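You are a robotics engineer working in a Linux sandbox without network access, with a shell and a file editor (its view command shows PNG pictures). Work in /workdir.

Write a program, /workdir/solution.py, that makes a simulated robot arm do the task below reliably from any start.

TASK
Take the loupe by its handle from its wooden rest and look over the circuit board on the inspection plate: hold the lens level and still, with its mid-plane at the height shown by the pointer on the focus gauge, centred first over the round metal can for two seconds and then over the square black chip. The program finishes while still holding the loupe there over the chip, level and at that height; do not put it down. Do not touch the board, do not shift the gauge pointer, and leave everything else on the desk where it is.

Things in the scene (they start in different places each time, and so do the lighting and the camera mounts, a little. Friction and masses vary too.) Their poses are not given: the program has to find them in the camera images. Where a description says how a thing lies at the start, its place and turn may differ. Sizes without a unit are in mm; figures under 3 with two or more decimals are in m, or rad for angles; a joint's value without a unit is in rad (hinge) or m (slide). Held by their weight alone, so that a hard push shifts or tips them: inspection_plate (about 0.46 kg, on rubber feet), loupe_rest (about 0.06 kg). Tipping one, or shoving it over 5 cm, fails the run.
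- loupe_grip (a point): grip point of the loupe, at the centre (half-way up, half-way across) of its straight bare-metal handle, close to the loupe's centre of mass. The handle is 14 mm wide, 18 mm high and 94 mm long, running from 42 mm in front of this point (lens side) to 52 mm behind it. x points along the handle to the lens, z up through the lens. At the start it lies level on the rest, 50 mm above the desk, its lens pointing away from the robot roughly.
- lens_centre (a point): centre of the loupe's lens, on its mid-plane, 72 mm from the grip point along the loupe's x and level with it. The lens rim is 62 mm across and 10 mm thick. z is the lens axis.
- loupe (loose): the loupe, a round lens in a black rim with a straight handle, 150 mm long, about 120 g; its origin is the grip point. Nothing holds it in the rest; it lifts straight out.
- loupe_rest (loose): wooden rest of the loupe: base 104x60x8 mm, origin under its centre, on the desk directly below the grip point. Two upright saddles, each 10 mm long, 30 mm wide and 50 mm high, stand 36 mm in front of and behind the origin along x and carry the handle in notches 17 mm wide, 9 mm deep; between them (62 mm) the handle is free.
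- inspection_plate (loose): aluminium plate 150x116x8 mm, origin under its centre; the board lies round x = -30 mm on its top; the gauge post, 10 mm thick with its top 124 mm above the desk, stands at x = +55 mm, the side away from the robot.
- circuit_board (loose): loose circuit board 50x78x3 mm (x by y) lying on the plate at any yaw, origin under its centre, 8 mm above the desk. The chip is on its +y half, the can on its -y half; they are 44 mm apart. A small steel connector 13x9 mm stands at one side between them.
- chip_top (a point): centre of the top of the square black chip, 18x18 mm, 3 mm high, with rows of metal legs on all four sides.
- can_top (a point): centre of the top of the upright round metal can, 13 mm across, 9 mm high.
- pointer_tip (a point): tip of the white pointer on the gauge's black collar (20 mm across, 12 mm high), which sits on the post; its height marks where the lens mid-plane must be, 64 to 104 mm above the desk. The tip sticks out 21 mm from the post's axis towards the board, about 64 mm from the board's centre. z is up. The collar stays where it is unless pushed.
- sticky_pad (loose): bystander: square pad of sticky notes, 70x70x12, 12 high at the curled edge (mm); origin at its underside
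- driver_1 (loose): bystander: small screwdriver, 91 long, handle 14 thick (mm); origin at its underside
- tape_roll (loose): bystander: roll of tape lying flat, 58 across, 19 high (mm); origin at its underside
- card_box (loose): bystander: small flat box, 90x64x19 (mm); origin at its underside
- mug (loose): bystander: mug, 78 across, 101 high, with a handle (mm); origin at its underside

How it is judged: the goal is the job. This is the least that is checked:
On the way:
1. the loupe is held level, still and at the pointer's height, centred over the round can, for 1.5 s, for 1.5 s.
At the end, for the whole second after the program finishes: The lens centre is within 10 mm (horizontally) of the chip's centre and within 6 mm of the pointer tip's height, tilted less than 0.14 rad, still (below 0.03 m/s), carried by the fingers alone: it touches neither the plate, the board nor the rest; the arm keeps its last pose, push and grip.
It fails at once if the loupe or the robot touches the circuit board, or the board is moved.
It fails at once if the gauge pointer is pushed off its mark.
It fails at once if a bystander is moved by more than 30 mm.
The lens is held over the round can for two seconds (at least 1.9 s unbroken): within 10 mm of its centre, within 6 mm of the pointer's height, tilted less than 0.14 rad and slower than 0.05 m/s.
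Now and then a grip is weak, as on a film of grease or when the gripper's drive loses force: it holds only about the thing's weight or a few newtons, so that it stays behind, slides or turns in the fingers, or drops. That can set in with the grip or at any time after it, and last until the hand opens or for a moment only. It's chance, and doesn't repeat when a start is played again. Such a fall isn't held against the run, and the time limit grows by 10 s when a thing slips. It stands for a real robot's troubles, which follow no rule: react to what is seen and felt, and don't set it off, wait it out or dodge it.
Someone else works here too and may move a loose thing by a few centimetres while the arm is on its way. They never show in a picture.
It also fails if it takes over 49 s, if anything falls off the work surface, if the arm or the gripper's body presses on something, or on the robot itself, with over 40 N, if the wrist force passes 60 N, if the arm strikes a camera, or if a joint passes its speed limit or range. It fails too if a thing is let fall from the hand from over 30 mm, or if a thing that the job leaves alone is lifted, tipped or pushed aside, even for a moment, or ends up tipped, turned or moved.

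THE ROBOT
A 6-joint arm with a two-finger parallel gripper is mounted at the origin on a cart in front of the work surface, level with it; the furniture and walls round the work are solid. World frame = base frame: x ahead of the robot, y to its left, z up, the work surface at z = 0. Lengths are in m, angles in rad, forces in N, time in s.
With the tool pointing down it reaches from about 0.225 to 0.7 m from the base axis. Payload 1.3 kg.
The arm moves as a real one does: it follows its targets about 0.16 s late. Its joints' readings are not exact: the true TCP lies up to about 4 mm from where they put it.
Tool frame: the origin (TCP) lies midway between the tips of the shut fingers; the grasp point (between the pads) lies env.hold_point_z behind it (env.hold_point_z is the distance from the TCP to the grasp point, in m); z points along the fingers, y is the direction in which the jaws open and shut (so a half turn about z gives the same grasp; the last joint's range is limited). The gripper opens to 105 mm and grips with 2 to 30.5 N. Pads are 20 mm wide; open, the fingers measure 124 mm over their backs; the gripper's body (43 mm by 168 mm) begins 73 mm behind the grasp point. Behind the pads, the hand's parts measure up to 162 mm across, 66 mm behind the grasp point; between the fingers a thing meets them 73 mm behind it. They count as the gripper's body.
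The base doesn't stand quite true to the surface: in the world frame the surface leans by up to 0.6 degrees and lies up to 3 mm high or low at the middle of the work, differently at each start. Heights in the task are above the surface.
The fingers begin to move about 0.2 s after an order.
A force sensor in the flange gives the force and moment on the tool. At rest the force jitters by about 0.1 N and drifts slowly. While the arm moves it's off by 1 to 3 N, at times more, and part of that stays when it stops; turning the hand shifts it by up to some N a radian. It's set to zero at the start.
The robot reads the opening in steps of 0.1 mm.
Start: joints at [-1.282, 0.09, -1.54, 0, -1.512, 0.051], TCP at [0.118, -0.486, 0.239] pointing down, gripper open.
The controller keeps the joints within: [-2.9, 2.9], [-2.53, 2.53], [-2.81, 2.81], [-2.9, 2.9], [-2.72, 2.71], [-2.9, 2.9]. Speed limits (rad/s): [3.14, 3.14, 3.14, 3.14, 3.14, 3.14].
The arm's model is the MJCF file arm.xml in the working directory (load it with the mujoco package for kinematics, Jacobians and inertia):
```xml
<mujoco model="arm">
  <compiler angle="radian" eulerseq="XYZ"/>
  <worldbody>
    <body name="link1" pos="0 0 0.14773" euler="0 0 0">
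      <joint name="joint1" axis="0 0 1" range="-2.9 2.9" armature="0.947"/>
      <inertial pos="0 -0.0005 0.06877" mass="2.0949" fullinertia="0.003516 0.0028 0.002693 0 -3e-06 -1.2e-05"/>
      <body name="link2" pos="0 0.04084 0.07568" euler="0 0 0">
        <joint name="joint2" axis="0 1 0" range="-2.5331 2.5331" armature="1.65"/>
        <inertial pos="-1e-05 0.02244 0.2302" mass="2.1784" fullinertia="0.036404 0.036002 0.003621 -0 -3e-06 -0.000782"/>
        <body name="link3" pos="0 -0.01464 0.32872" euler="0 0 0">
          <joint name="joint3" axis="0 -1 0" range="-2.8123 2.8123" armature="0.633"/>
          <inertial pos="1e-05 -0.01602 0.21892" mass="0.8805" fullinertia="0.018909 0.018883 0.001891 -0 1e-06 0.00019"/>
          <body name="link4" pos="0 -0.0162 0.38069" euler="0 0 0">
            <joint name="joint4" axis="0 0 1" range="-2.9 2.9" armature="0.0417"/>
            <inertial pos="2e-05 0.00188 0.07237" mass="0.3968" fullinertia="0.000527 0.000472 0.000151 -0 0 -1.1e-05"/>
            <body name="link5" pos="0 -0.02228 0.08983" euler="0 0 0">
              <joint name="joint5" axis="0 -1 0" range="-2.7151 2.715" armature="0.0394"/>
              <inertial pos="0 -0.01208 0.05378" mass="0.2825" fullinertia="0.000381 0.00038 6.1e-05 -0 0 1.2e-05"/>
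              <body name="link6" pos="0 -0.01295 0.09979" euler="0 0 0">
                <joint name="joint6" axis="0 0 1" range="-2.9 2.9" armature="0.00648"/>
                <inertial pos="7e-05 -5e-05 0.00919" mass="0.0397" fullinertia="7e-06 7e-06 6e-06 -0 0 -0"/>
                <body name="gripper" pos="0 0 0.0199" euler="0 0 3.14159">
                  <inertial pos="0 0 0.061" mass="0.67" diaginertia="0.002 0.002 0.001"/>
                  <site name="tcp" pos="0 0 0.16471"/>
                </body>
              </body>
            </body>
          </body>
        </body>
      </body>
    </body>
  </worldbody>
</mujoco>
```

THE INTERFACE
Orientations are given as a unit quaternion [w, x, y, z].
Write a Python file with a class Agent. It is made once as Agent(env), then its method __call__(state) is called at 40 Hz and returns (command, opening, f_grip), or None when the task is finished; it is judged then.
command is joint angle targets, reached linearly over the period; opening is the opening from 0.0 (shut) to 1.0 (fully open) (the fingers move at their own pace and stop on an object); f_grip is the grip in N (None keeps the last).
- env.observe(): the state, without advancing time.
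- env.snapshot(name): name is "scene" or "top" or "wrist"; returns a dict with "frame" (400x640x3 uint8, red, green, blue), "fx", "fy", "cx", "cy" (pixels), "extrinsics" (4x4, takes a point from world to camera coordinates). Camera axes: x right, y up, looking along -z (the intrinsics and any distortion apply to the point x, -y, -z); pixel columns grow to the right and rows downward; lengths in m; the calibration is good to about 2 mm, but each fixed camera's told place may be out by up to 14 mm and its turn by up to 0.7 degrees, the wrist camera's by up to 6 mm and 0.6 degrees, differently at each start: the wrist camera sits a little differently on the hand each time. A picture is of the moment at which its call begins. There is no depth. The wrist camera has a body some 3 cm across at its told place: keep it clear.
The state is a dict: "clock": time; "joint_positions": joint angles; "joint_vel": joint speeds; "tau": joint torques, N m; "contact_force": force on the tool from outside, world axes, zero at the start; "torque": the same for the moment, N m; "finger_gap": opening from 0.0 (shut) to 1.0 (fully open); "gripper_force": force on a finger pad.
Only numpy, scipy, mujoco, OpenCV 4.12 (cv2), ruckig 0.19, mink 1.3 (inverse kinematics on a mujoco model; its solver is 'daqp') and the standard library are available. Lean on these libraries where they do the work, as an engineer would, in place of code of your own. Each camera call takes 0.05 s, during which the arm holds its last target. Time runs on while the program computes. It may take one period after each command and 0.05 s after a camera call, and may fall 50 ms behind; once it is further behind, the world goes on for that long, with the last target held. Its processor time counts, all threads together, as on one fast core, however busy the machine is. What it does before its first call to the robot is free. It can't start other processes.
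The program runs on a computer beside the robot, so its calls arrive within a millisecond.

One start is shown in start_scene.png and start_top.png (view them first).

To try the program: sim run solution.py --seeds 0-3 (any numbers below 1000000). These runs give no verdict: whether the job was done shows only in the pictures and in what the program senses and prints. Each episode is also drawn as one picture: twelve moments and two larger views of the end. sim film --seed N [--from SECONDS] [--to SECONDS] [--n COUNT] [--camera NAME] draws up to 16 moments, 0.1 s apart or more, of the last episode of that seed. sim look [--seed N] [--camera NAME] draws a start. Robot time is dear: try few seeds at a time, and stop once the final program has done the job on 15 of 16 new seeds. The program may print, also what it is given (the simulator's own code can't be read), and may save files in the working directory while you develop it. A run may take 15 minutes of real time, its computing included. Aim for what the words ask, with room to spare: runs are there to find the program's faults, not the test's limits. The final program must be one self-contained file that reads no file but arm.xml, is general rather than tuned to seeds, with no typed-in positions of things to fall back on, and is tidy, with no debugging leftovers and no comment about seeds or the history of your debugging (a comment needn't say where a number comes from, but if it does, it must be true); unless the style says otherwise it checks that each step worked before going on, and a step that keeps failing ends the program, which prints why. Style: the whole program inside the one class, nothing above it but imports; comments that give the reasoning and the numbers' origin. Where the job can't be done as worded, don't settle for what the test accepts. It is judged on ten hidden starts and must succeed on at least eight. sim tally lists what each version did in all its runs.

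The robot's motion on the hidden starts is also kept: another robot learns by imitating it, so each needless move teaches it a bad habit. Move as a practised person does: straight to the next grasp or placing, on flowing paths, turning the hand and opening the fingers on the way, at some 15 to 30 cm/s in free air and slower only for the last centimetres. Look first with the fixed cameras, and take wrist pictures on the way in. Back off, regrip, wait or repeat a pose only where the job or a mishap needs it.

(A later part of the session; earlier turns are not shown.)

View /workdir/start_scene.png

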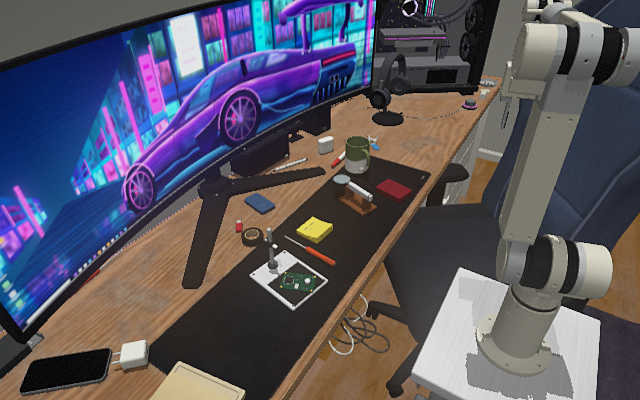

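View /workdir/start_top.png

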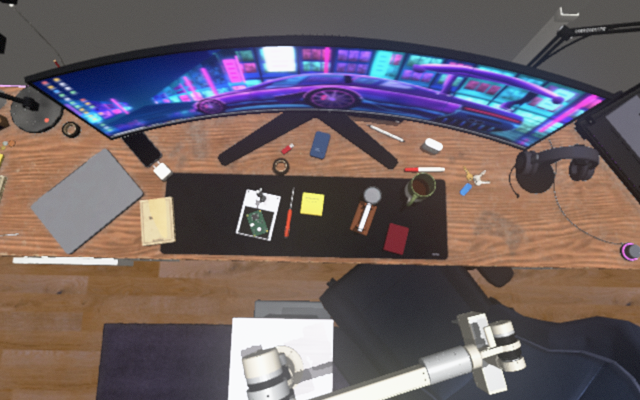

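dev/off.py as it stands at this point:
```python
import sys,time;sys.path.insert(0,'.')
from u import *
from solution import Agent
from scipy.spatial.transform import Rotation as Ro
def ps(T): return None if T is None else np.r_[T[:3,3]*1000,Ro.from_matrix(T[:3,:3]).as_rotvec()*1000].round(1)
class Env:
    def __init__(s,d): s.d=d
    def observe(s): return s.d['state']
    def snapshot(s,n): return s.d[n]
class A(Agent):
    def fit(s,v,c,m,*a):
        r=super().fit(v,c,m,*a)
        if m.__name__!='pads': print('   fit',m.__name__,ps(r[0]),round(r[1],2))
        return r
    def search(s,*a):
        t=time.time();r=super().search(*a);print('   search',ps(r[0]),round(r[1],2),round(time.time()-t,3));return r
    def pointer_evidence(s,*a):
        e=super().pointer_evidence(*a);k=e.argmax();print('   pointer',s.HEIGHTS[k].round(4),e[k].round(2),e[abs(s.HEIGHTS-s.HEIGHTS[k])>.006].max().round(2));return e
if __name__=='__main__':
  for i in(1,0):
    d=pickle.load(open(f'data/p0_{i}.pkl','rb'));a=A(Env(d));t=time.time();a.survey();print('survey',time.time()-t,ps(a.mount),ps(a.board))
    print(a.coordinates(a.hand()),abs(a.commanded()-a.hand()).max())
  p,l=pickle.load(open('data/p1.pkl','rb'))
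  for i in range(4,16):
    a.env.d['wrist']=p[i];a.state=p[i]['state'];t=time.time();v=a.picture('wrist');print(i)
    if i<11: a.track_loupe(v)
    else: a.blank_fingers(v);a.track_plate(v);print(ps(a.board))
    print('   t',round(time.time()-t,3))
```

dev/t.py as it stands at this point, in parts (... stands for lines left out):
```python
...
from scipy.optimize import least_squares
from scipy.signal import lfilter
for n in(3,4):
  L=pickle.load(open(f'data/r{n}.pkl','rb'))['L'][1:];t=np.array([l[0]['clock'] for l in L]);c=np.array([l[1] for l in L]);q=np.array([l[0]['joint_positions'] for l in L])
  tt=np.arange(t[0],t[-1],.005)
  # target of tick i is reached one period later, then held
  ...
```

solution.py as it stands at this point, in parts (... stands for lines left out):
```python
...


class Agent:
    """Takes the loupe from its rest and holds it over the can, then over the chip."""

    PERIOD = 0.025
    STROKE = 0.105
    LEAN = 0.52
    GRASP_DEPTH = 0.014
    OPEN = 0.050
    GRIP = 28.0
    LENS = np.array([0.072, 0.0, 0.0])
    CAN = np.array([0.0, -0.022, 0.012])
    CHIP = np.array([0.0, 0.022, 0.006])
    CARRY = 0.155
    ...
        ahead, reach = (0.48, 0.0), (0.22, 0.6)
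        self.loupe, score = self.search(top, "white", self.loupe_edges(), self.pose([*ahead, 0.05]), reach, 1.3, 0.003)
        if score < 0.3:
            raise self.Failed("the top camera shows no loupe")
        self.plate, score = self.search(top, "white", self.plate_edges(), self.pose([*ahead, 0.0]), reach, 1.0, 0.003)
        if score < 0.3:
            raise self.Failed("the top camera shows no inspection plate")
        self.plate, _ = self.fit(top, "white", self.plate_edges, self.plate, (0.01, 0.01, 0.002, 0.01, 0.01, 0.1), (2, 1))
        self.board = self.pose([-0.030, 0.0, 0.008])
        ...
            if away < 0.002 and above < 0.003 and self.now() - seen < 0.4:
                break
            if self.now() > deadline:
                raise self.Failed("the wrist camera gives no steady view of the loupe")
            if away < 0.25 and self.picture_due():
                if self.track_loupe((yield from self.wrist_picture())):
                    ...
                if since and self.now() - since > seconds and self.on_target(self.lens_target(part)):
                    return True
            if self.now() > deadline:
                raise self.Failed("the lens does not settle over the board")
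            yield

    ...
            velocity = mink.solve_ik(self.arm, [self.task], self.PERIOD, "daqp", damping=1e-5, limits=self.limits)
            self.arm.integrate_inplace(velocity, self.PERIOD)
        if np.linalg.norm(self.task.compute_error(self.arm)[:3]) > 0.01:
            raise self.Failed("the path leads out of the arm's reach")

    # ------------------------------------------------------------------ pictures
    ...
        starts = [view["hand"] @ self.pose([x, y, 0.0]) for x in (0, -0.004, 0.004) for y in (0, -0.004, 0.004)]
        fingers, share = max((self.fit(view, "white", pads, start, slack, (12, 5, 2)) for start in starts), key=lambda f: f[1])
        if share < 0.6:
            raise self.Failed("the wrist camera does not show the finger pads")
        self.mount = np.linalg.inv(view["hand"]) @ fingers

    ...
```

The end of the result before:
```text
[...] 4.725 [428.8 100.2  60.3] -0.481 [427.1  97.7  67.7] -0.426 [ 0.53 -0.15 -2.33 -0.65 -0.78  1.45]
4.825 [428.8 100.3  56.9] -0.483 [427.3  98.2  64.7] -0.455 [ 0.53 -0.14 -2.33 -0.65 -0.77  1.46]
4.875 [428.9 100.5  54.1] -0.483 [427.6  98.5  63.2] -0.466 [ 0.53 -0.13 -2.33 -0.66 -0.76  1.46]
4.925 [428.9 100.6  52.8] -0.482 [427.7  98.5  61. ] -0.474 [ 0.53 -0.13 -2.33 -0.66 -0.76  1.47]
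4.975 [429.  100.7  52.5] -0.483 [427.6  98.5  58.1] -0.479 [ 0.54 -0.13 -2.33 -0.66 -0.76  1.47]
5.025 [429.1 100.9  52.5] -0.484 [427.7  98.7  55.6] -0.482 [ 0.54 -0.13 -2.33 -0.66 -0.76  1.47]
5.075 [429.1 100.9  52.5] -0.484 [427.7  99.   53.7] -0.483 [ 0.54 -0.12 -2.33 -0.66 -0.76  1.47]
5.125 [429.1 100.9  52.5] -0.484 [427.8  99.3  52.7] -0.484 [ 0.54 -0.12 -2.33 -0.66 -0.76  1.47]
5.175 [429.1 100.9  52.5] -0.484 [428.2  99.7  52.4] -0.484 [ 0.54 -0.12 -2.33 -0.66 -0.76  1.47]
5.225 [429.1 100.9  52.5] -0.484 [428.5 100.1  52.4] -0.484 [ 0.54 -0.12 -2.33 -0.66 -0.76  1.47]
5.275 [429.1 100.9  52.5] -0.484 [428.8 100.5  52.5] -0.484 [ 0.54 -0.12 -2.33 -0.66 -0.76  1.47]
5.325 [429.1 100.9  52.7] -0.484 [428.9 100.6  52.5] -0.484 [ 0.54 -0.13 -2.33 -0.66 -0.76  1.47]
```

```bash
cd /workdir; cat > solution.py <<'E'
import cv2
import mink
import mujoco
import numpy as np
import ruckig
from scipy.spatial.transform import Rotation


class Agent:
    """Takes the loupe from its rest and holds it over the can, then over the chip.

    The fixed cameras give rough poses. Wrist pictures taken on the way refine them by fitting
    edge models. Over the board, lens and plate are measured in the same picture, so the errors
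    of the joint readings and of the camera mount cancel.

    The job is a generator that yields once per control period. Poses are 4x4 matrices. The "hand"
    frame is the tool frame moved back to where the handle sits between the pads. Sizes come from
    the task text unless they are marked as measured, which means fitted to wrist pictures.
    """

    PERIOD = 0.025
    STROKE = 0.105
    OPEN = 0.050  # 18 mm of room on each side of the handle
    GRIP = 28.0  # near the gripper's limit, for the most hold on a slippery handle
    # The fingers lean forward by 30 degrees. The wrist camera then sees the whole lens and,
    # on the way in, the gauge beyond it, and the hand's body stays far from the post.
    LEAN = 0.52
    GRASP_DEPTH = 0.014  # handle axis behind the finger tips: its full height lies on the pads
    CARRY = 0.155  # clears the 124 mm post and gives a good view of board and pointer
    FRICTION = np.array([0.0035, 0.0045, 0.0035, 0.0005, 0.002, 0.0])  # measured joint lag due to friction, rad

    LENS = np.array([0.072, 0.0, 0.0])  # in the loupe's frame
    NOTCHES = np.array([[-0.036, 0.0, 0.0], [0.036, 0.0, 0.0]])  # where the saddles carry the handle
    SEAT = np.array([0.0, 0.0, 0.050])  # the loupe's place in the rest's frame
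    CAN = np.array([0.0, -0.022, 0.012])  # in the board's frame
    CHIP = np.array([0.0, 0.022, 0.006])
    BOARD = np.array([-0.030, 0.0, 0.008])  # the board's rough place in the plate's frame
    HEIGHTS = np.arange(0.058, 0.1101, 0.0005)  # pointer heights tried: 64 to 104 mm and a margin

    class Failed(Exception):
        """A step cannot be made to work; the message says why."""

    def __init__(self, env):
        cv2.setNumThreads(1)
        self.env = env
        model = mujoco.MjModel.from_xml_path("arm.xml")
        self.arm, self.sensed = mink.Configuration(model), mink.Configuration(model)
        self.task = mink.FrameTask("tcp", "site", position_cost=1.0, orientation_cost=0.3)
        speeds = {model.joint(i).name: 2.2 for i in range(model.njnt)}  # 70 % of the joints' limit
        self.limits = [mink.ConfigurationLimit(model), mink.VelocityLimit(model, speeds)]
        self.state = env.observe()
        self.arm.update(self.state["joint_positions"])

        # Two planners, so that travel over the desk never waits for the height or the wrist.
        start = self.coordinates(self.hand())
        self.across, self.upright = ruckig.InputParameter(2), ruckig.InputParameter(3)
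        self.across.current_position, self.upright.current_position = start[:2], start[2:]
        self.across.max_jerk, self.upright.max_jerk = [6.0, 12.0], [8.0, 30.0, 15.0]
        self.upright.max_acceleration = [0.8, 2.5, 1.5]
        self.upright.synchronization = ruckig.Synchronization.No
        self.planners = [(ruckig.Ruckig(n, self.PERIOD), plan, ruckig.OutputParameter(n))
                         for n, plan in ((2, self.across), (3, self.upright))]
        self.periods = 1  # how far the next command advances along the path
        self.lead = np.zeros(6)
        self.opening = self.STROKE

        self.mount = np.eye(4)  # correction of the wrist camera's told place on the hand
        self.last_picture = -np.inf
        self.loupe = self.rest = self.plate = None  # in the world
        self.fallen = False  # the loupe lies somewhere other than in its rest
        self.held = self.as_gripped = self.settled = None  # the loupe in the hand: now, at first, after its last slip
        self.slips = self.slack_grips = 0
        self.slipped_at = self.plate_seen_at = -np.inf
        self.board = self.pose(self.BOARD)  # on the plate
        self.board_found = False
        self.pointer_votes = np.zeros_like(self.HEIGHTS)
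        self.last_vote = np.zeros(3)
        self.can_done = False
        self.program = self.run()

    def __call__(self, state):
        self.state = state
        try:
            next(self.program)
            command = self.advance()
        except StopIteration:
            return None
        except self.Failed as reason:
            print(f"Stopped at {self.now():.1f} s: {reason}.")
            return None
        return command, self.opening / self.STROKE, self.GRIP

    # ---------------------------------------------------------------- the job

    def run(self):
        self.survey()
        for _ in range(4):
            if (yield from self.pick()) and (yield from self.lift()) and (yield from self.inspect()):
                print(f"Done at {self.now():.1f} s: the lens is over the chip, {1000 * self.pointer_height():.1f} mm above the desk.")
                return
            print(f"The grip failed at {self.now():.1f} s; taking the loupe again.")
            yield from self.recover()
        raise self.Failed("the loupe could not be held in four tries")

    def survey(self):
        """Finds everything roughly from the start pose."""
        top, scene, wrist = (self.picture(name) for name in ("top", "scene", "wrist"))
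        self.calibrate(wrist)
        # Both things point roughly away from the robot. True matches score 0.6 or more.
        self.loupe, score = self.search_desk(top, self.loupe_edges(), self.SEAT[2], 1.3)
        if score < 0.4:
            raise self.Failed("the top camera shows no loupe")
        self.plate, score = self.search_desk(top, self.plate_edges(), 0.0, 1.0)
        if score < 0.4:
            raise self.Failed("the top camera shows no inspection plate")
        # Board and pointer are measured against the plate, so the cameras' own errors drop out.
        self.plate, _ = self.fit(top, "white", self.plate_edges, self.plate, (0.01, 0.01, 0.002, 0.01, 0.01, 0.1), (2, 1))
        self.find_board(top, self.plate)
        plate = self.locate(scene, "white", self.plate_edges, self.plate)
        if plate is not None:
            self.pointer_votes += self.pointer_evidence(scene, plate)

    def pick(self):
        """Glides down onto the handle, following it in wrist pictures, and grips it."""
        self.opening = 0.036 if self.fallen else self.OPEN  # a fallen loupe may lie close to other things
        seen_at, deadline, free_force = -np.inf, self.now() + 9.0, None
        while True:
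            goal = self.grasp_pose()
            ready = self.now() - seen_at < 0.7 and self.gap() > self.opening - 0.005
            above = self.commanded()[2, 3] - goal[2, 3]
            if not ready and above > 0.03:  # the finger tips stay above the handle until it has been seen
                goal[2, 3] += 0.04
            away = self.steer(goal, 0.27, 0.2 if above > 0.035 else 0.1, floor=goal[2, 3] + 0.03, ceiling=0.25, arch=0.37)
            if ready and away < 0.002 and abs(above) < 0.003 and self.now() - seen_at < 0.3:
                break  # the arm's lag runs out before the fingers reach the handle
            if above > 0.03 or free_force is None:
                free_force = self.state["contact_force"]
            if self.bumped(free_force):
                return False
            if self.now() > deadline:
                raise self.Failed("the wrist camera gives no steady view of the loupe")
            if away < 0.25 and self.picture_due():
                if self.track_loupe((yield from self.wrist_picture()), fresh=self.now() - seen_at > 0.7):
                    seen_at = self.now()
            yield
        if not self.fallen:
            self.rest = self.levelled(self.loupe) @ self.pose(-self.SEAT)
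        self.opening = 0.0
        deadline = self.now() + 1.0
        while not (self.state["gripper_force"] > 0.5 * self.GRIP and self.handle_in_jaws()):
            if self.now() > deadline:
                return False
            yield
        self.held = np.linalg.inv(self.hand()) @ self.loupe
        self.as_gripped = None
        return True

    def lift(self):
        """Goes straight up until a picture shows the handle clear of the saddles."""
        goal = self.commanded()
        bottom, goal[2, 3] = goal[2, 3], self.CARRY
        while True:
            # Slowly for the 9 mm of the notches, which leave only 1.5 mm of play on each side.
            self.steer(goal, 0.1, 0.06 if self.commanded()[2, 3] < bottom + 0.009 else 0.18)
            if self.picture_due():
                view = yield from self.wrist_picture()
                if not (self.track_held(view) and self.grip_sound()):
                    return False
                if self.apply(view["hand"] @ self.held, self.NOTCHES)[:, 2].min() > self.rest[2, 3] + self.SEAT[2] + 0.011:
                    return True
            yield

    def inspect(self):
        """Holds over the can for two seconds and a margin, then settles over the chip."""
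        self.can_done = self.can_done or (yield from self.hover(self.CAN, 2.2))
        return self.can_done and (yield from self.hover(self.CHIP, 0.4))

    def hover(self, part, seconds):
        """Brings the lens over a part of the board and keeps it there. False if the grip fails."""
        deadline = self.now() + 14.0
        from_afar = np.linalg.norm(self.apply(self.hand() @ self.held, self.LENS) - self.lens_target(part)) > 0.06
        speed, arch = (0.25, 0.25) if from_afar else (0.12, 0.0)
        aim = since = None
        while True:
            target = self.lens_target(part)
            goal = self.hover_pose(target)
            if aim is None or self.loupe_shift(aim @ self.held, goal @ self.held) > 0.0015:
                aim = goal  # smaller changes are measuring noise: the hand keeps still
            known = self.plate_known()
            if known:
                away = self.carry(aim, speed, 0.2, arch)
            else:
                away = self.carry(self.pose([0.0, 0.0, self.CARRY - aim[2, 3]]) @ aim, speed, 0.2, arch)
            if not known and away < 0.002 and self.commanded()[2, 3] > self.CARRY - 0.002:
                if not (yield from self.look_aside(aim)):
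                    return False
            since = (since or self.now()) if known and self.on_target(target) else None
            if self.picture_due():
                if not (yield from self.watch()):
                    return False
                steady = since and self.now() - max(since, self.slipped_at) > seconds
                if steady and self.on_target(self.lens_target(part)):
                    return True
            if self.now() > deadline:
                raise self.Failed("the lens does not settle over the board")
            yield

    def look_aside(self, aim):
        """Steps to one side when the loupe has kept the plate from view. False if the grip fails."""
        goal = self.pose([0.0, 0.0, self.CARRY - aim[2, 3]], -np.sign(aim[1, 3]) * 0.28) @ aim
        deadline = self.now() + 2.5
        while not self.plate_known():
            if self.now() > deadline:
                raise self.Failed("the plate, the board or the pointer cannot be made out")
            self.steer(goal, 0.2, 0.2)
            if self.picture_due() and not (yield from self.watch()):
                return False
            yield
        return True

    def watch(self):
        """One wrist picture while carrying: checks the grip and follows the plate."""
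        view = yield from self.wrist_picture()
        if not (self.track_held(view) and self.grip_sound()):
            return False
        self.track_plate(view)
        return True

    def recover(self):
        """Frees the hand, since only a new grip cures a weak one, and finds where the loupe is."""
        if self.held is not None:
            yield from self.put_back()
        self.halt()
        self.opening, self.held = self.OPEN, None
        yield from self.pause(0.6)  # the fingers open and a falling loupe comes to rest
        if self.find_loupe(("wrist",)):
            return
        radius, bearing = self.across.current_position
        radius = max(radius - 0.06, 0.36)  # back and up: the wrist camera looks ahead of the fingers
        goal = self.hand_pose([radius * np.cos(bearing), radius * np.sin(bearing), 0.2], bearing, self.LEAN)
        while self.steer(goal, 0.2, 0.2, floor=0.09) > 0.002 or self.hand()[2, 3] < 0.19:
            yield
        if not self.find_loupe(("wrist", "scene", "top")):
            raise self.Failed("the loupe is lost and no camera shows it")

    def put_back(self):
        """Lays a badly held loupe in its rest. Ends early if it drops or meets something."""
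        deadline, free_force = self.now() + 7.0, None
        while self.now() < deadline:
            seat = self.rest @ self.pose(self.SEAT)
            goal = self.hold_level(self.heading(seat), [0.0, 0.0, 0.0], seat[:3, 3])
            goal[2, 3] += seat[2, 3] + 0.001 - self.apply(goal @ self.held, self.NOTCHES)[:, 2].min()
            miss = self.hand()[:3, 3] - goal[:3, 3]
            if np.hypot(*miss[:2]) < 0.005 and miss[2] < 0.0015:
                return
            above = self.commanded()[2, 3] - goal[2, 3]
            if above > 0.010 and np.hypot(*miss[:2]) > 0.002:  # into the notches only when lined up
                goal[2, 3] += 0.014
            self.carry(goal, 0.25, 0.18 if above > 0.03 else 0.05, 0.45, floor=goal[2, 3])
            if miss[2] > 0.015 or free_force is None:
                free_force = self.state["contact_force"]
            if self.bumped(free_force):
                return
            if self.picture_due():
                view = yield from self.wrist_picture()
                if not self.track_held(view) and not self.handle_in_jaws():
                    return
                rest = self.locate(view, "brown", self.rest_edges, self.rest) if above > 0.03 else None
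                if rest is not None:  # its height is known better from where the loupe lay
                    self.rest = self.pose([*rest[:2, 3], self.rest[2, 3]], self.heading(rest))
            yield
        raise self.Failed("the slipping loupe could not be laid back in its rest")

    def pause(self, seconds):
        end = self.now() + seconds
        while self.now() < end:
            yield

    # ---------------------------------------------------------------- goals and checks

    def grasp_pose(self):
        slope = np.arcsin(self.loupe[2, 0]) if self.fallen else 0.0
        goal = self.hand_pose(self.loupe[:3, 3], self.heading(self.loupe), np.clip(self.LEAN + slope, 0.3, 0.7))
        if abs(self.coordinates(goal)[3]) > 2.3:
            raise self.Failed("the loupe lies turned further than the wrist can follow")
        # The leaning pads' lowest corner is 17 mm below the hand's origin and the handle's underside
        # 9 mm, so a shallower grip keeps the fingers 2 mm off whatever a fallen loupe lies on.
        return goal @ self.pose([0.0, 0.0, -0.0115]) if self.fallen else goal

    def pointer_height(self):
        return self.HEIGHTS[self.pointer_votes.argmax()]

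    def plate_known(self):
        """The plate was seen just now, the board is found and one pointer height clearly leads."""
        rival = self.pointer_votes[np.abs(self.HEIGHTS - self.pointer_height()) > 0.006].max()
        return self.now() - self.plate_seen_at < 0.9 and self.board_found and self.pointer_votes.max() - rival > 0.15

    def lens_target(self, part):
        """Over the part at the pointer's height; up to 3 mm short if the rim would pass within 10 mm of the pointer."""
        target = self.apply(self.board, part)
        target[0] -= np.clip(0.010 - self.gauge_room(target), 0.0, 0.003)
        target = self.apply(self.plate, target)
        target[2] = self.plate[2, 3] + self.pointer_height()
        return target

    def hover_pose(self, target):
        """The handle points at the robot's base, which keeps the wrist straight."""
        x, y, _ = self.apply(self.plate, self.BOARD)
        return self.hold_level(np.arctan2(y, x), self.LENS, target)

    def hold_level(self, yaw, point, place):
        """The hand pose that levels the loupe, however it sits in the fingers, with a point of it at a place."""
        hand = self.hand_pose([0.0, 0.0, 0.0], yaw, np.clip(self.lean_to_level(self.held), 0.15, 0.78))
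        hand[:3, 3] = place - self.apply(hand @ self.held, point)
        return hand

    @staticmethod
    def lean_to_level(held):
        return np.arctan2(held[2, 0], held[0, 0])

    def loupe_shift(self, first, second):
        """How far the lens or the grip point differs between two poses of the loupe."""
        points = [self.LENS, [0.0, 0.0, 0.0]]
        return np.linalg.norm(self.apply(first, points) - self.apply(second, points), axis=1).max()

    @staticmethod
    def gauge_room(lens):
        """Horizontal room between the 31 mm rim and the pointer or its collar, for lens centres in the plate's frame."""
        x, y = lens[..., 0], lens[..., 1]
        return np.minimum(np.hypot(x - 0.039, y) - 0.005, np.hypot(x - 0.055, y) - 0.010) - 0.031

    def on_target(self, target):
        """Within about half of each of the task's tolerances."""
        loupe = self.hand() @ self.held
        error = self.apply(loupe, self.LENS) - target
        speed = np.linalg.norm(self.sensed.get_frame_jacobian("tcp", "site")[:3] @ self.state["joint_vel"])
        return np.hypot(*error[:2]) < 0.004 and abs(error[2]) < 0.0025 and loupe[2, 2] > np.cos(0.07) and speed < 0.02

    def handle_in_jaws(self):
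        return 0.011 < self.gap() < 0.020  # the handle is 14 mm wide

    def bumped(self, free_force):
        return np.linalg.norm(self.state["contact_force"] - free_force) > 8.0  # motion alone gives 1 to 3 N

    def grip_sound(self):
        """Judges the grip after each picture. A short slip is made up for by the hand's pose;
        a loupe that keeps creeping, has slid far or is barely squeezed needs a new grip."""
        if self.as_gripped is None:
            self.as_gripped = self.settled = self.held
            self.slips = self.slack_grips = 0
        if self.loupe_shift(self.held, self.settled) > 0.0025:  # about twice the scatter of the fit
            self.settled, self.slipped_at = self.held, self.now()
            self.slips += 1
        self.slack_grips = self.slack_grips + 1 if self.state["gripper_force"] < 4.0 else 0
        slide = np.linalg.norm((self.held - self.as_gripped)[:3, 3])
        turn = abs(self.lean_to_level(self.held) - self.LEAN)
        return self.slips < 3 and self.slack_grips < 2 and slide < (0.004 if self.fallen else 0.007) and turn < 0.25

    # ---------------------------------------------------------------- motion

    def now(self):
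        return self.state["clock"]

    def gap(self):
        return self.state["finger_gap"] * self.STROKE

    def hand(self):
        """The hand's pose by the joint readings."""
        self.sensed.update(self.state["joint_positions"])
        tcp = self.sensed.get_transform_frame_to_world("tcp", "site").as_matrix()
        return tcp @ self.pose([0.0, 0.0, -self.GRASP_DEPTH])

    def commanded(self):
        radius, bearing = self.across.current_position
        height, turn, lean = self.upright.current_position
        return self.hand_pose([radius * np.cos(bearing), radius * np.sin(bearing), height], bearing + turn, lean)

    def hand_pose(self, position, yaw, lean):
        pose = self.pose(position)
        pose[:3, :3] = Rotation.from_euler("ZYX", [yaw, -lean, np.pi]).as_matrix()
        return pose

    @staticmethod
    def coordinates(hand):
        """Radius, bearing, height, turn from the bearing and lean: paths in these swing round the base."""
        x, y, z = hand[:3, 3]
        bearing = np.arctan2(y, x)
        turn = (np.arctan2(hand[0, 1], -hand[1, 1]) - bearing + np.pi) % (2 * np.pi) - np.pi
        return np.array([np.hypot(x, y), bearing, z, turn, np.arctan2(hand[2, 0], -hand[2, 2])])

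    def steer(self, goal, speed, climb, floor=0.0, ceiling=0.0, arch=0.0):
        """Heads for a hand pose and returns the way left to go, leaving height aside.

        On the way the hand keeps arch * sqrt(way left) above the goal, up to the ceiling: a parabola
        that ends straight down. Below the floor it rises before it travels.
        """
        target, current = self.coordinates(goal), self.coordinates(self.commanded())
        radius = current[0]
        away = np.linalg.norm((target - current) * [1.0, radius, 0.0, 0.03, 0.03])  # turns count at the fingers' backs
        target[2] = max(target[2], min(ceiling, target[2] + arch * np.sqrt(max(away - 0.005, 0.0))))
        if current[2] < floor and away > 0.012:
            current[2] = max(target[2], floor + 0.005)
            target = current
        # Braking is planned gently, leaving a reserve for a goal that turns out to be nearer.
        pace = np.hypot(*np.multiply(self.across.current_velocity, [1.0, radius]))
        brake = np.clip(0.6 * pace**2 / max(away, 1e-3), 0.45, 1.0)
        self.across.target_position, self.upright.target_position = target[:2], target[2:]
        self.across.max_velocity, self.upright.max_velocity = [0.7 * speed, speed / radius], [climb, 0.8, 0.5]
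        self.across.max_acceleration = [brake, brake / radius]
        return away

    def carry(self, goal, speed, climb, arch, floor=0.0):
        """Steers with the loupe in hand, keeping above the gauge while that stands near the lens's way."""
        start, end = (self.apply(hand @ self.held, self.LENS) for hand in (self.commanded(), goal))
        room = self.gauge_room(self.apply(np.linalg.inv(self.plate), np.linspace(start, end, 40)))
        if room.min() < min(0.015, room[0], room[-1]) - 0.002:
            over_post = goal[2, 3] - end[2] + self.plate[2, 3] + 0.136  # post, half the rim and 7 mm
            return self.steer(goal, speed, climb, over_post, max(self.CARRY, over_post), arch=10.0)
        return self.steer(goal, speed, climb, floor, self.CARRY, arch)

    def halt(self):
        """Brakes without turning back."""
        for _, plan, _ in self.planners:
            velocity = np.array(plan.current_velocity)
            plan.target_position = plan.current_position + velocity * (0.05 + 0.5 * np.abs(velocity) / plan.max_acceleration)

    def advance(self):
        """The next joint targets along the planned path."""
        for planner, plan, step in self.planners:
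            for _ in range(self.periods):
                planner.update(plan, step)
                step.pass_to_input(plan)
        self.task.set_target(mink.SE3.from_matrix(self.commanded() @ self.pose([0.0, 0.0, self.GRASP_DEPTH])))
        before, interval = self.arm.q, self.periods * self.PERIOD
        for _ in range(2):
            velocity = mink.solve_ik(self.arm, [self.task], interval / 2, "daqp", damping=1e-5, limits=self.limits)
            self.arm.integrate_inplace(velocity, interval / 2)
        if np.linalg.norm(self.task.compute_error(self.arm)[:3]) > 0.03:
            raise self.Failed("the path leads out of the arm's reach")
        self.periods = 1
        # Friction makes the big joints trail the wrist and bends the path; a small lead straightens it.
        self.lead += 0.5 * (self.FRICTION * np.tanh((self.arm.q - before) / interval / 0.02) - self.lead)
        return self.arm.q + self.lead

    # ---------------------------------------------------------------- pictures

    def picture_due(self):
        return self.now() - self.last_picture > 0.17

    def wrist_picture(self):
        """A camera call holds the target for two periods. A double step before and after it keeps the arm's pace."""
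        self.periods = 2
        yield
        self.last_picture, self.periods = self.now(), 2
        return self.picture("wrist")

    def picture(self, name):
        """A snapshot with the colour channels the models use and a mask of the pixels that are in clear view."""
        self.state = self.env.observe()
        view = dict(self.env.snapshot(name), hand=self.hand())
        red, green, blue = cv2.split(view["frame"])
        view["white"] = cv2.min(cv2.min(red, green), blue).astype(np.float32)  # bare metal and glass
        view["green"] = 4.0 * cv2.subtract(green, red).astype(np.float32)  # the board
        view["brown"] = 2.0 * cv2.subtract(red, blue).astype(np.float32)  # the rest
        view["clear"] = np.zeros(red.shape, np.uint8)
        view["clear"][2:-2, 2:-2] = 1
        if name == "wrist":
            view["extrinsics"] = view["extrinsics"] @ view["hand"] @ self.mount @ np.linalg.inv(view["hand"])
        return view

    def blank(self, view, pose, points):
        """Marks what the convex hull of some points hides."""
        pixels = np.clip(self.project(view, self.apply(pose, points)), -2000, 2000)
        cv2.fillConvexPoly(view["clear"], cv2.convexHull(pixels.astype(np.int32)), 0)

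    def blank_fingers(self, view):
        for side in (-1, 1):
            self.blank(view, view["hand"], [[x, side * (self.gap() / 2 + y), self.GRASP_DEPTH + z] for x in (-0.011, 0.011)
                                            for y, z in ((0.0, 0.001), (0.009, 0.001), (0.0, -0.07), (0.016, -0.07))])
        view["clear"][330:] = 0  # the fingers' slides fill the bottom of the picture

    def calibrate(self, view):
        """The pads are at a known place in the hand, so where they show gives the camera's true mount."""
        slack = (0.004, 0.004, 0.004, 0.006, 0.006, 0.006)  # from the told error bounds
        starts = [view["hand"] @ self.pose([x, y, 0.0]) for x in (0.0, -0.004, 0.004) for y in (0.0, -0.004, 0.004)]
        fits = [self.fit(view, "white", self.pad_edges, start, slack, (12, 5, 2)) for start in starts]
        fingers, share = max(fits, key=lambda found: found[1])
        if share < 0.6:
            raise self.Failed("the wrist camera does not show the finger pads")
        self.mount = np.linalg.inv(view["hand"]) @ fingers

    def locate(self, view, channel, model, guess, fresh=False, loose=False):
        """The pose of a thing near a guess, or None. Searches 7 cm around if the guess is rough or the thing was moved."""
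        if self.visible(view, self.apply(guess, model()[:, :3])).mean() < 0.4:
            return None
        slack = (0.02, 0.02, 0.02, 0.15, 0.15, 0.2) if loose else (0.02, 0.02, 0.005, 0.01, 0.01, 0.2)
        pose, share = guess, 0.0
        if not fresh:
            pose, share = self.fit(view, channel, model, guess if loose else self.levelled(guess), slack, (5, 3, 2))
        if share < 0.72:
            pose, _ = self.search(view, channel, model(), guess, (0.07, 0.07), 0.45, 0.002)
            pose, share = self.fit(view, channel, model, pose, slack, (10, 5, 3, 2))
        return pose if share >= 0.72 else None

    def track_loupe(self, view, fresh):
        self.blank_fingers(view)
        pose = self.locate(view, "white", self.loupe_edges, self.loupe, fresh, loose=self.fallen)
        # The lens alone is round and gives no yaw, so part of the handle must be in view as well.
        if pose is None or self.visible(view, self.apply(pose, self.line([-0.04, 0, 0], [0.04, 0, 0], [0, 1, 0], 9)[:, :3])).sum() < 3:
            return False
        self.loupe = pose
        return True

    def find_loupe(self, cameras):
        """Looks for the loupe after it has left the hand: at the height of the rest, of the desk and in between."""
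        desk = self.plate[2, 3] if self.rest is None else self.rest[2, 3]
        for name in cameras:
            view = self.picture(name)
            if name == "wrist":
                self.blank_fingers(view)
                if not self.fallen and self.track_loupe(view, fresh=False) and self.loupe[2, 3] > desk + 0.044:
                    return True
            fits = []
            for height in desk + np.array([0.01, 0.03, 0.05]):
                guess = self.pose([*view["hand"][:2, 3], height])
                guess, _ = self.search(view, "white", self.loupe_edges(), guess, (0.15, 0.2), np.pi, 0.003)
                fits.append(self.fit(view, "white", self.loupe_edges, guess, (0.02, 0.02, 0.01, 0.15, 0.15, 0.2), (8, 4, 2)))
            pose, share = max(fits, key=lambda found: found[1])
            if share >= 0.72:
                self.loupe, self.fallen = pose, pose[2, 3] < desk + 0.044 or pose[2, 2] < np.cos(0.1)
                return True
        return False

    def track_held(self, view):
        """Measures the loupe in the hand and masks it out. Between flat pads it can only slide and pitch."""
        self.blank_fingers(view)
        if not self.handle_in_jaws():
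            return False
        x, _, z = self.held[:3, 3]
        for sink, pitch in ((0.0, 0.0), (0.008, 0.0), (0.016, 0.0), (0.003, 0.2), (0.003, -0.2), (0.003, 0.4), (0.003, 0.7)):
            start = self.pose([x, 0.0, z])
            start[:3, :3] = self.hand_pose([0.0, 0.0, 0.0], 0.0, self.lean_to_level(self.held) + pitch)[:3, :3].T
            start = self.pose([0.0, 0.0, -sink]) @ view["hand"] @ start
            pose, share = self.fit(view, "white", self.loupe_edges, start, (0.01, 0.001, 0.01, 0.01, 0.3, 0.01), (12, 5, 2))
            if share > 0.6:
                self.held = np.linalg.inv(view["hand"]) @ pose
                self.blank(view, pose, np.vstack([self.ring([0.072, 0.0, z], 0.034, 16)[:, :3] for z in (-0.005, 0.005)]))
                self.blank(view, pose, [[x, y, z] for x in (-0.054, 0.044) for y in (-0.009, 0.009) for z in (-0.009, 0.009)])
                return True
        return False

    def track_plate(self, view):
        plate = self.locate(view, "white", self.plate_edges, self.plate)
        if plate is None:
            return
        self.plate, self.plate_seen_at = plate, self.now()
        self.find_board(view, plate)
        eye = np.linalg.inv(view["extrinsics"] @ plate)[:3, 3]
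        if np.linalg.norm(eye - self.last_vote) > 0.01:  # the same viewpoint adds nothing new
            self.pointer_votes += self.pointer_evidence(view, plate)
            self.last_vote = eye

    def find_board(self, view, plate):
        """Fits the board's green outline; of its two ends, the can's is the bright one and the chip's the dark one."""
        guess = plate @ self.board
        if self.visible(view, self.apply(guess, self.board_edges()[:, :3])).mean() < 0.8:
            return
        slack = (0.01, 0.01, 0.0002, 0.002, 0.002, 0.2)
        pose, share = self.fit(view, "green", self.board_edges, guess, slack, (4, 2))
        if share < 0.85 or not self.board_found:
            pose, _ = self.search(view, "green", self.board_edges(), guess, (0.03, 0.03), np.pi / 2, 0.002)
            pose, share = self.fit(view, "green", self.board_edges, pose, slack, (4, 2))
        ends = [pose, pose @ self.pose([0.0, 0.0, 0.0], np.pi)]
        tops = [self.apply(end, self.ring(self.CAN, 0.003, 8)[:, :3]) for end in ends]
        bright = [self.sample(view["white"], self.project(view, top)).mean() for top in tops]
        if share >= 0.75 and max(bright) > 1.8 * min(bright) and self.visible(view, np.vstack(tops)).all():
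            self.board = self.levelled(np.linalg.inv(plate) @ ends[np.argmax(bright)])
            self.board_found = True

    def pointer_evidence(self, view, plate):
        """For each height, how well the outlines of the white pointer and the black collar match the picture."""
        eye = np.linalg.inv(view["extrinsics"] @ plate)[:3, 3]
        facing = np.arctan2(eye[1], eye[0] - 0.055)
        collar = self.ring([0.055, 0.0, 0.0], 0.010, 24)
        collar[:, 6:] *= -1  # darker than what is behind it
        flanks = np.abs(collar[:, 6:8] @ [np.cos(facing), np.sin(facing)]) < 0.5
        tab = self.rectangle(0.034, 0.0465, 0.004, 0.0, 1, 5, 0.0015)  # measured: 12.5 by 8 mm
        edges = np.vstack([tab, collar[flanks & (collar[:, 0] > 0.047)]])
        stack = np.tile(edges, (len(self.HEIGHTS), 1))
        stack[:, 2] += np.repeat(self.HEIGHTS, len(edges))
        pixels, normals = self.project_edges(view, plate, stack)
        contrast = self.sample(view["white"], pixels + normals) - self.sample(view["white"], pixels - normals)
        bare_plate = self.apply(plate, self.ring([0.045, 0.0, 0.008], 0.022, 16)[:, :3])  # shows how bright white is
        contrast /= max(np.median(self.sample(view["white"], self.project(view, bare_plate))), 60.0)
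        contrast *= self.visible(view, self.apply(plate, stack[:, :3]))
        return np.clip(contrast, -0.1, 0.6).reshape(len(self.HEIGHTS), -1).mean(axis=1)

    # ---------------------------------------------------------------- edge models
    # Each row is a point on an edge, the edge's direction and the direction to its brighter side.
    # "eye" is the camera's place in the model's frame, which decides what forms the outline.

    def loupe_edges(self, eye=(0.0, 0.0, 1.0)):
        """The glass (measured: radius 26 mm, its near edge hidden by the rim's lip) and the rounded handle."""
        glass, lip = self.ring([0.072, 0.0, 0.0013], 0.026, 48), self.ring([0.072, 0.0, 0.0037], 0.0261, 48)
        near = ((eye - glass[:, :3]) * glass[:, 6:]).sum(axis=1, keepdims=True) < 0.0
        sides = [self.line([-0.040, s * 0.007, z], [0.035, s * 0.007, z], [0, -s, 0], 20)
                 for s in (-1, 1) for z in [0.007 if s * eye[1] < 0.007 else -0.007]]
        ends = [self.line([x, -0.004, 0.007], [x, 0.004, 0.007], [s, 0, 0], 3) for x, s in ((-0.052, 1), (0.042, -1))]
        return np.vstack([np.where(near, lip, glass), *sides, *ends])

    def rest_edges(self, eye=(0.0, 0.0, 1.0)):
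        """The base's outline: its lower edge on the sides that face the camera, its upper edge elsewhere."""
        edges = self.rectangle(-0.052, 0.052, 0.030, 0.007, 1, 16, 0.004)
        edges[((eye - edges[:, :3]) * edges[:, 6:]).sum(axis=1) < 0.0, 2] = 0.001
        return edges

    def plate_edges(self, eye=None):
        """The black mat under the board and the plate's rounded edge, both as measured."""
        return np.vstack([self.rectangle(-0.072, 0.020, 0.050, 0.008, -1, 16, 0.007),
                          self.rectangle(-0.0754, 0.0754, 0.0583, 0.0062, 1, 16, 0.005)])

    def board_edges(self, eye=None):
        return self.rectangle(-0.025, 0.025, 0.039, 0.003, 1, 12, 0.007)

    def pad_edges(self, eye=None):
        """Where the black pads (measured: 46 by 18.6 mm, 2.45 mm thick) meet the grey fingers, and the finger tips."""
        y, tip = self.gap() / 2 + 0.00245, self.GRASP_DEPTH
        return np.vstack([edge for s in (-1, 1) for edge in (
            self.line([0.0093, s * y, tip - 0.004], [0.0093, s * y, tip - 0.042], [0, s, 0], 14),
            self.line([0.007, s * y, tip - 0.046], [-0.007, s * y, tip - 0.046], [0, s, 0], 10),
            self.line([0.0093, s * (y + 0.001), tip], [0.0093, s * (y + 0.004), tip], [0, 0, -1], 4))])

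    @staticmethod
    def line(start, end, bright, count):
        along = np.subtract(end, start) / np.linalg.norm(np.subtract(end, start))
        return np.hstack([np.linspace(start, end, count), np.tile([*along, *bright], (count, 1))])

    @staticmethod
    def ring(centre, radius, count):
        """A level circle, bright inside."""
        angle = np.linspace(0.0, 2 * np.pi, count, endpoint=False)
        out = np.column_stack([np.cos(angle), np.sin(angle), np.zeros(count)])
        return np.hstack([centre + radius * out, out[:, [1, 0, 2]] * [-1, 1, 0], -out])

    def rectangle(self, x0, x1, half, z, inside, count, corner):
        """A level rectangle without its corners; inside is 1 if it is bright and -1 if it is dark."""
        return np.vstack(
            [self.line([x0 + corner, s * half, z], [x1 - corner, s * half, z], [0, -s * inside, 0], count) for s in (-1, 1)]
            + [self.line([x, corner - half, z], [x, half - corner, z], [s * inside, 0, 0], count) for x, s in ((x0, 1), (x1, -1))])

    # ---------------------------------------------------------------- model fitting

    def search_desk(self, view, edges, height, swing):
        """Searches all of the desk that the arm can reach: 0.26 to 0.7 m ahead, 0.6 m to each side."""
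        return self.search(view, "white", edges, self.pose([0.48, 0.0, height]), (0.22, 0.6), swing, 0.003)

    def search(self, view, channel, edges, guess, reach, swing, cell):
        """The level pose near a guess whose edge directions best match a plan view of the picture, and its score."""
        size = int(np.hypot(edges[:, 0], edges[:, 1]).max() / cell) + 2
        xs, ys = (guess[i, 3] + cell * np.arange(-n, n + 1) for i, n in enumerate(int(r / cell) + size for r in reach))
        ground = np.stack(np.broadcast_arrays(xs[:, None], ys, guess[2, 3] + edges[:, 2].mean()), axis=-1)
        pixels = self.project(view, ground).astype(np.float32)
        plan = cv2.remap(view[channel], pixels, None, cv2.INTER_LINEAR)
        clear = cv2.erode(cv2.remap(view["clear"], pixels, None, cv2.INTER_NEAREST), None)
        slope = np.dstack([cv2.Sobel(plan, cv2.CV_32F, 0, 1), cv2.Sobel(plan, cv2.CV_32F, 1, 0)])
        # Any step well over 30 grey levels (120 after Sobel) counts alike, so the lighting matters little.
        slope *= (clear / (np.linalg.norm(slope, axis=-1) + 120.0))[..., None]
        best, best_score = guess, -1.0
        for yaw in self.heading(guess) + np.linspace(-swing, swing, 2 * int(swing / 0.08) + 1):
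            turn = self.pose([0.0, 0.0, 0.0], yaw)[:2, :2]
            cells = np.rint(edges[:, :2] @ turn.T / cell).astype(int) + size
            template = np.zeros((2 * size + 1, 2 * size + 1, 2), np.float32)
            np.add.at(template, tuple(cells.T), edges[:, 6:8] @ turn.T / len(edges))
            _, score, _, (j, i) = cv2.minMaxLoc(cv2.matchTemplate(slope, template, cv2.TM_CCORR))
            if score > best_score:
                best, best_score = self.pose([xs[i + size], ys[j + size], guess[2, 3]], yaw), score
        return best, best_score

    def fit(self, view, channel, model, start, slack, spans):
        """Pulls a model onto the picture's edges by robust least squares, looking "spans" pixels to each side in turn.

        "slack" is the expected error of the start along and about the model's axes. Returns the pose
        and the share of the points in view that lie on an edge.
        """
        edges = model(np.linalg.inv(view["extrinsics"] @ start)[:3, 3])
        stiffness = np.diag(1.0 / np.square(slack))
        change, pose = np.zeros(6), start
        for span in spans:
            pixels, normals = self.project_edges(view, pose, edges)
            found, strength = self.find_edges(view[channel], pixels, normals, span)
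            points = self.apply(pose, edges[:, :3])
            seen = self.visible(view, points)
            usable = seen & (strength > 15.0)  # well above the pixel noise
            pull = np.column_stack([((self.project(view, points + 1e-4 * axis) - pixels) * normals).sum(axis=1) / 1e-4
                                    for axis in pose[:3, :3].T])
            jacobian = np.hstack([pull, np.cross(edges[:, :3], pull)])
            error = found
            for scale in (span, span / 2, span / 4, span / 4):
                weighted = jacobian.T * (usable / (1.0 + (error / scale) ** 2))
                step = np.linalg.solve(weighted @ jacobian + stiffness, weighted @ found - stiffness @ change)
                error = found - jacobian @ step
            change += step
            move = self.pose(change[:3])
            move[:3, :3] = Rotation.from_rotvec(change[3:]).as_matrix()
            pose = start @ move
        # A model that is mostly out of view must not pass on the few points that are left.
        return pose, (usable & (np.abs(error) < 1.2)).sum() / max(seen.sum(), 0.4 * len(edges))

    def find_edges(self, image, pixels, normals, span):
        """Offset, to a fraction of a pixel, and strength of the steepest rise in brightness along each normal."""
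        offsets = np.arange(-span - 2, span + 3)
        profile = self.sample(image, pixels[:, None] + offsets[:, None] * normals[:, None])
        rise = profile[:, 2:] - profile[:, :-2]
        peak = rise[:, 1:-1].argmax(axis=1) + 1
        before, top, after = (rise[np.arange(len(peak)), peak + k] for k in (-1, 0, 1))
        return peak - span - 1 + np.clip(0.5 * (before - after) / np.minimum(before - 2 * top + after, -1e-6), -1, 1), top

    def project_edges(self, view, pose, edges):
        """The edge points in the picture, with unit normals towards their brighter side."""
        pixels = self.project(view, self.apply(pose, edges[:, :3]))
        along, bright = (self.project(view, self.apply(pose, edges[:, :3] + 1e-4 * edges[:, k:k + 3])) - pixels for k in (3, 6))
        normals = along[:, ::-1] * [-1, 1] / np.linalg.norm(along, axis=1, keepdims=True)
        return pixels, normals * np.sign((normals * bright).sum(axis=1, keepdims=True))

    def project(self, view, points):
        local = self.apply(view["extrinsics"], points)
        depth = np.maximum(-local[..., 2:], 1e-3)
        return local[..., :2] / depth * [view["fx"], -view["fy"]] + [view["cx"], view["cy"]]

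    def visible(self, view, points):
        return self.sample(view["clear"], self.project(view, points)) > 0

    @staticmethod
    def sample(image, pixels):
        grid = pixels.reshape(len(pixels), -1, 2).astype(np.float32)
        return cv2.remap(image, grid, None, cv2.INTER_LINEAR).reshape(pixels.shape[:-1])

    # ---------------------------------------------------------------- poses

    @staticmethod
    def pose(position, yaw=0.0):
        pose = np.eye(4)
        pose[:2, :2] = [[np.cos(yaw), -np.sin(yaw)], [np.sin(yaw), np.cos(yaw)]]
        pose[:3, 3] = position
        return pose

    @staticmethod
    def apply(pose, points):
        return np.asarray(points) @ pose[:3, :3].T + pose[:3, 3]

    @staticmethod
    def heading(pose):
        return np.arctan2(pose[1, 0], pose[0, 0])

    def levelled(self, pose):
        return self.pose(pose[:3, 3], self.heading(pose))
E
python - <<'E'
s=open('dev/wrap.txt').read()
s=s.replace("'green','clear'","'green','brown','clear'").replace("!='pads'","!='pad_edges'").replace("round(v['gap']*1000,1)","round(s.gap()*1000,1)").replace("s.board_seen","s.board_found").replace("print('recover at',s.now());","")
s=s.replace("if hs: print(","f=[l[0]['gripper_force'] for l in s.L if l[4]==0 and l[0]['finger_gap']<.133][2:];print('force range',np.round(np.percentile(f or [0],[0,10,50]),1),'slips',s.slips,'board',s.ps(s.board))\n            if hs: print(")
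open('dev/wrap.txt','w').write(s)
E
cat > dev/replay.py <<'E'
from off import *
import off
for n in range(5,12):
    d=pickle.load(open(f'data/r{n}.pkl','rb'));P=d['P'];e=Env({p['name']:p for p in P[:3]});e.d['state']=P[0]['state'];a=Agent(e);a.survey()
    a.mount=np.eye(4);tg=[x[0] for x in d['ev'] if x[1]=='held'][0];print('run',n,a.board_found,ps(a.board));fresh=True;sh=[]
    for p in P[3:-2]:
        e.d['wrist']=p;e.d['state']=p['state'];v=a.picture('wrist');t=a.now()
        if t<tg-.01:
            ok=a.track_loupe(v,fresh);fresh&=not ok
            if ok: print('  ',round(t,2),ps(a.loupe))
        else:
            if a.held is None: a.held=np.linalg.inv(a.hand())@a.loupe;a.rest=a.levelled(a.loupe)@a.pose(-a.SEAT)
            ok=a.track_held(v) and a.grip_sound();sh.append(a.loupe_shift(a.held,a.as_gripped))
            if not ok: print('   held lost',t);break
            a.track_plate(v)
            if a.hand()[2,3]>.08:
                r=a.locate(v,'brown',a.rest_edges,a.rest)
                if r is not None: print('   rest',round(t,2),ps(np.linalg.inv(a.rest)@r))
    print('   max shift',np.round(max(sh),4),a.pointer_height(),ps(a.board))
E
python dev/replay.py
```

```text
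run 5 True [ -14.1   -7.1    8.     0.     0.  3036.3]
   4.34 [441.2 234.5  49.1   1.2  -0.3  36.2]
   4.54 [441.2 233.7  48.5  -3.4  -4.7  40.6]
   4.74 [441.3 233.1  48.6  -2.6  -7.9  43.1]
   rest 6.57 [-0.1  0.2  0.   0.1 -0.1 -9.3]
   rest 6.77 [ 0.6  0.3 -0.4  0.3 -0.4 -6.1]
   rest 6.97 [ 1.5  1.7 -2.7 -0.6 -0.6 -5.8]
   rest 7.17 [ 2.1  2.8 -2.6 -1.  -1.5 -4. ]
   max shift 0.0011 0.09150000000000003 [ -13.9   -7.3    8.1    0.     0.  3013.9]
run 6 True [-20.3   5.2   8.    0.    0.  -47.7]
   3.22 [ 463.3   67.5   53.     2.    -1.2 -149. ]
   3.62 [461.6  59.4  51.5   1.7  -0.9 -42.5]
   3.82 [461.7  58.9  50.9  -2.6  -3.9 -39.8]
   4.02 [461.7  58.9  51.2   1.2  -4.6 -44.1]
   rest 5.89 [-0.3  1.2  0.  -0.1  0.1 -3.8]
   rest 6.09 [ 0.5  1.7 -1.5 -0.2  0.4 -2.5]
   rest 6.29 [ 1.3  2.8 -2.9 -0.7 -0.2  0.9]
   rest 6.49 [ 2.   3.9 -2.9 -1.3 -0.4  0.6]
   max shift 0.0009 0.08550000000000002 [-21.9   5.6   8.1   0.    0.  -60.5]
run 7 True [ -26.8    5.2    8.     0.     0.  2959.8]
   2.25 [ 576.3 -188.8   56.6   -0.9    0.1 -390.8]
   2.45 [ 575.3 -188.8   57.2   -0.     1.6 -389.4]
   2.65 [ 574.8 -188.6   56.9   -0.2    2.7 -387.9]
   2.85 [ 574.8 -188.1   55.4    1.5    0.4 -388.5]
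   3.05 [ 574.6 -188.1   54.6    0.8    0.7 -389.2]
   3.25 [ 574.5 -188.7   53.2   -4.2   -2.1 -383.2]
   3.45 [ 574.6 -189.4   52.6   -9.1   -5.3 -379.2]
   3.65 [ 574.6 -189.6   52.8   -6.5   -6.2 -380.2]
   rest 5.85 [-21.2  -2.4  -6.4   2.3   0.9  -0.3]
   max shift 0.0011 0.10300000000000004 [ -27.7    5.7    8.1    0.     0.  2947.5]
run 8 True [ -28.2   -2.     8.     0.     0.  2958.3]
   2.23 [ 473.7 -277.3   52.5    5.    -0.6 -888.2]
   2.63 [ 468.7 -280.3   50.5   -0.2    2.6 -807.1]
   2.83 [ 468.4 -281.    48.8   -1.9   -1.  -805.1]
   3.03 [ 468.2 -281.3   48.8    1.1   -2.9 -808. ]
   rest 5.13 [-1.3  0.8 -0.9  0.6  0.6 -9.3]
   rest 5.33 [-0.2 -1.6 -4.1 -0.2 -1.4 11.6]
   rest 5.53 [-0.6 -2.9 -5.   2.5  0.4  3.3]
   max shift 0.0008 0.09300000000000003 [ -28.2   -2.     8.     0.     0.  2958.3]
run 9 True [  -27.6     1.      8.      0.      0.  -1509.8]
   3.73 [ 429.4  102.5   52.1   -0.1   -2.2 -490. ]
   3.92 [ 429.2  101.8   52.1   -6.    -2.7 -488.4]
   4.12 [ 429.2  101.3   52.2   -7.    -3.9 -486.8]
   4.33 [ 429.2  101.1   52.4   -4.8   -3.4 -487.2]
   4.53 [ 429.2  101.1   52.4   -4.7   -2.8 -487. ]
   4.72 [ 429.3  101.1   52.3   -5.2   -3.5 -487.3]
   max shift 0.0014 0.09250000000000003 [  -28.7     1.4     8.1     0.      0.  -1532.1]
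run 10 True [ -29.9   -0.3    8.     0.     0.  3123.6]
   4.7 [547.6 223.8  54.5   2.3  -6.4  39.8]
   4.9 [547.6 223.6  54.8   2.8  -6.4  39.8]
   5.1 [547.7 223.5  54.7  -3.9  -7.8  41.9]
   rest 6.97 [-0.5  0.7  0.   0.2 -0.2 -2.5]
   rest 7.17 [ 0.4  1.1 -1.3  0.5 -0.1 -0.9]
   rest 7.38 [ 1.5  2.4 -3.  -1.7 -1.1 -0.8]
   rest 7.58 [ 2.6  4.  -3.9 -1.3 -1.8  0. ]
   rest 7.78 [ 2.   2.4  0.1  0.7 -1.4  1.1]
   max shift 0.0011 0.09850000000000003 [ -30.5    0.3    8.1    0.     0.  3111.9]
run 11 True [-20.3   5.2   8.    0.    0.  -47.7]
   3.25 [ 463.3   67.4   53.     2.1   -1.3 -148.3]
   3.65 [461.5  59.4  51.6   2.   -0.9 -42.3]
   3.85 [461.7  58.9  50.9  -2.7  -3.8 -40. ]
   4.05 [461.7  58.9  51.2   0.9  -4.6 -44.1]
   held lost 5.5
   max shift 0.0011 0.08500000000000002 [-20.3   5.2   8.    0.    0.  -47.7]
```

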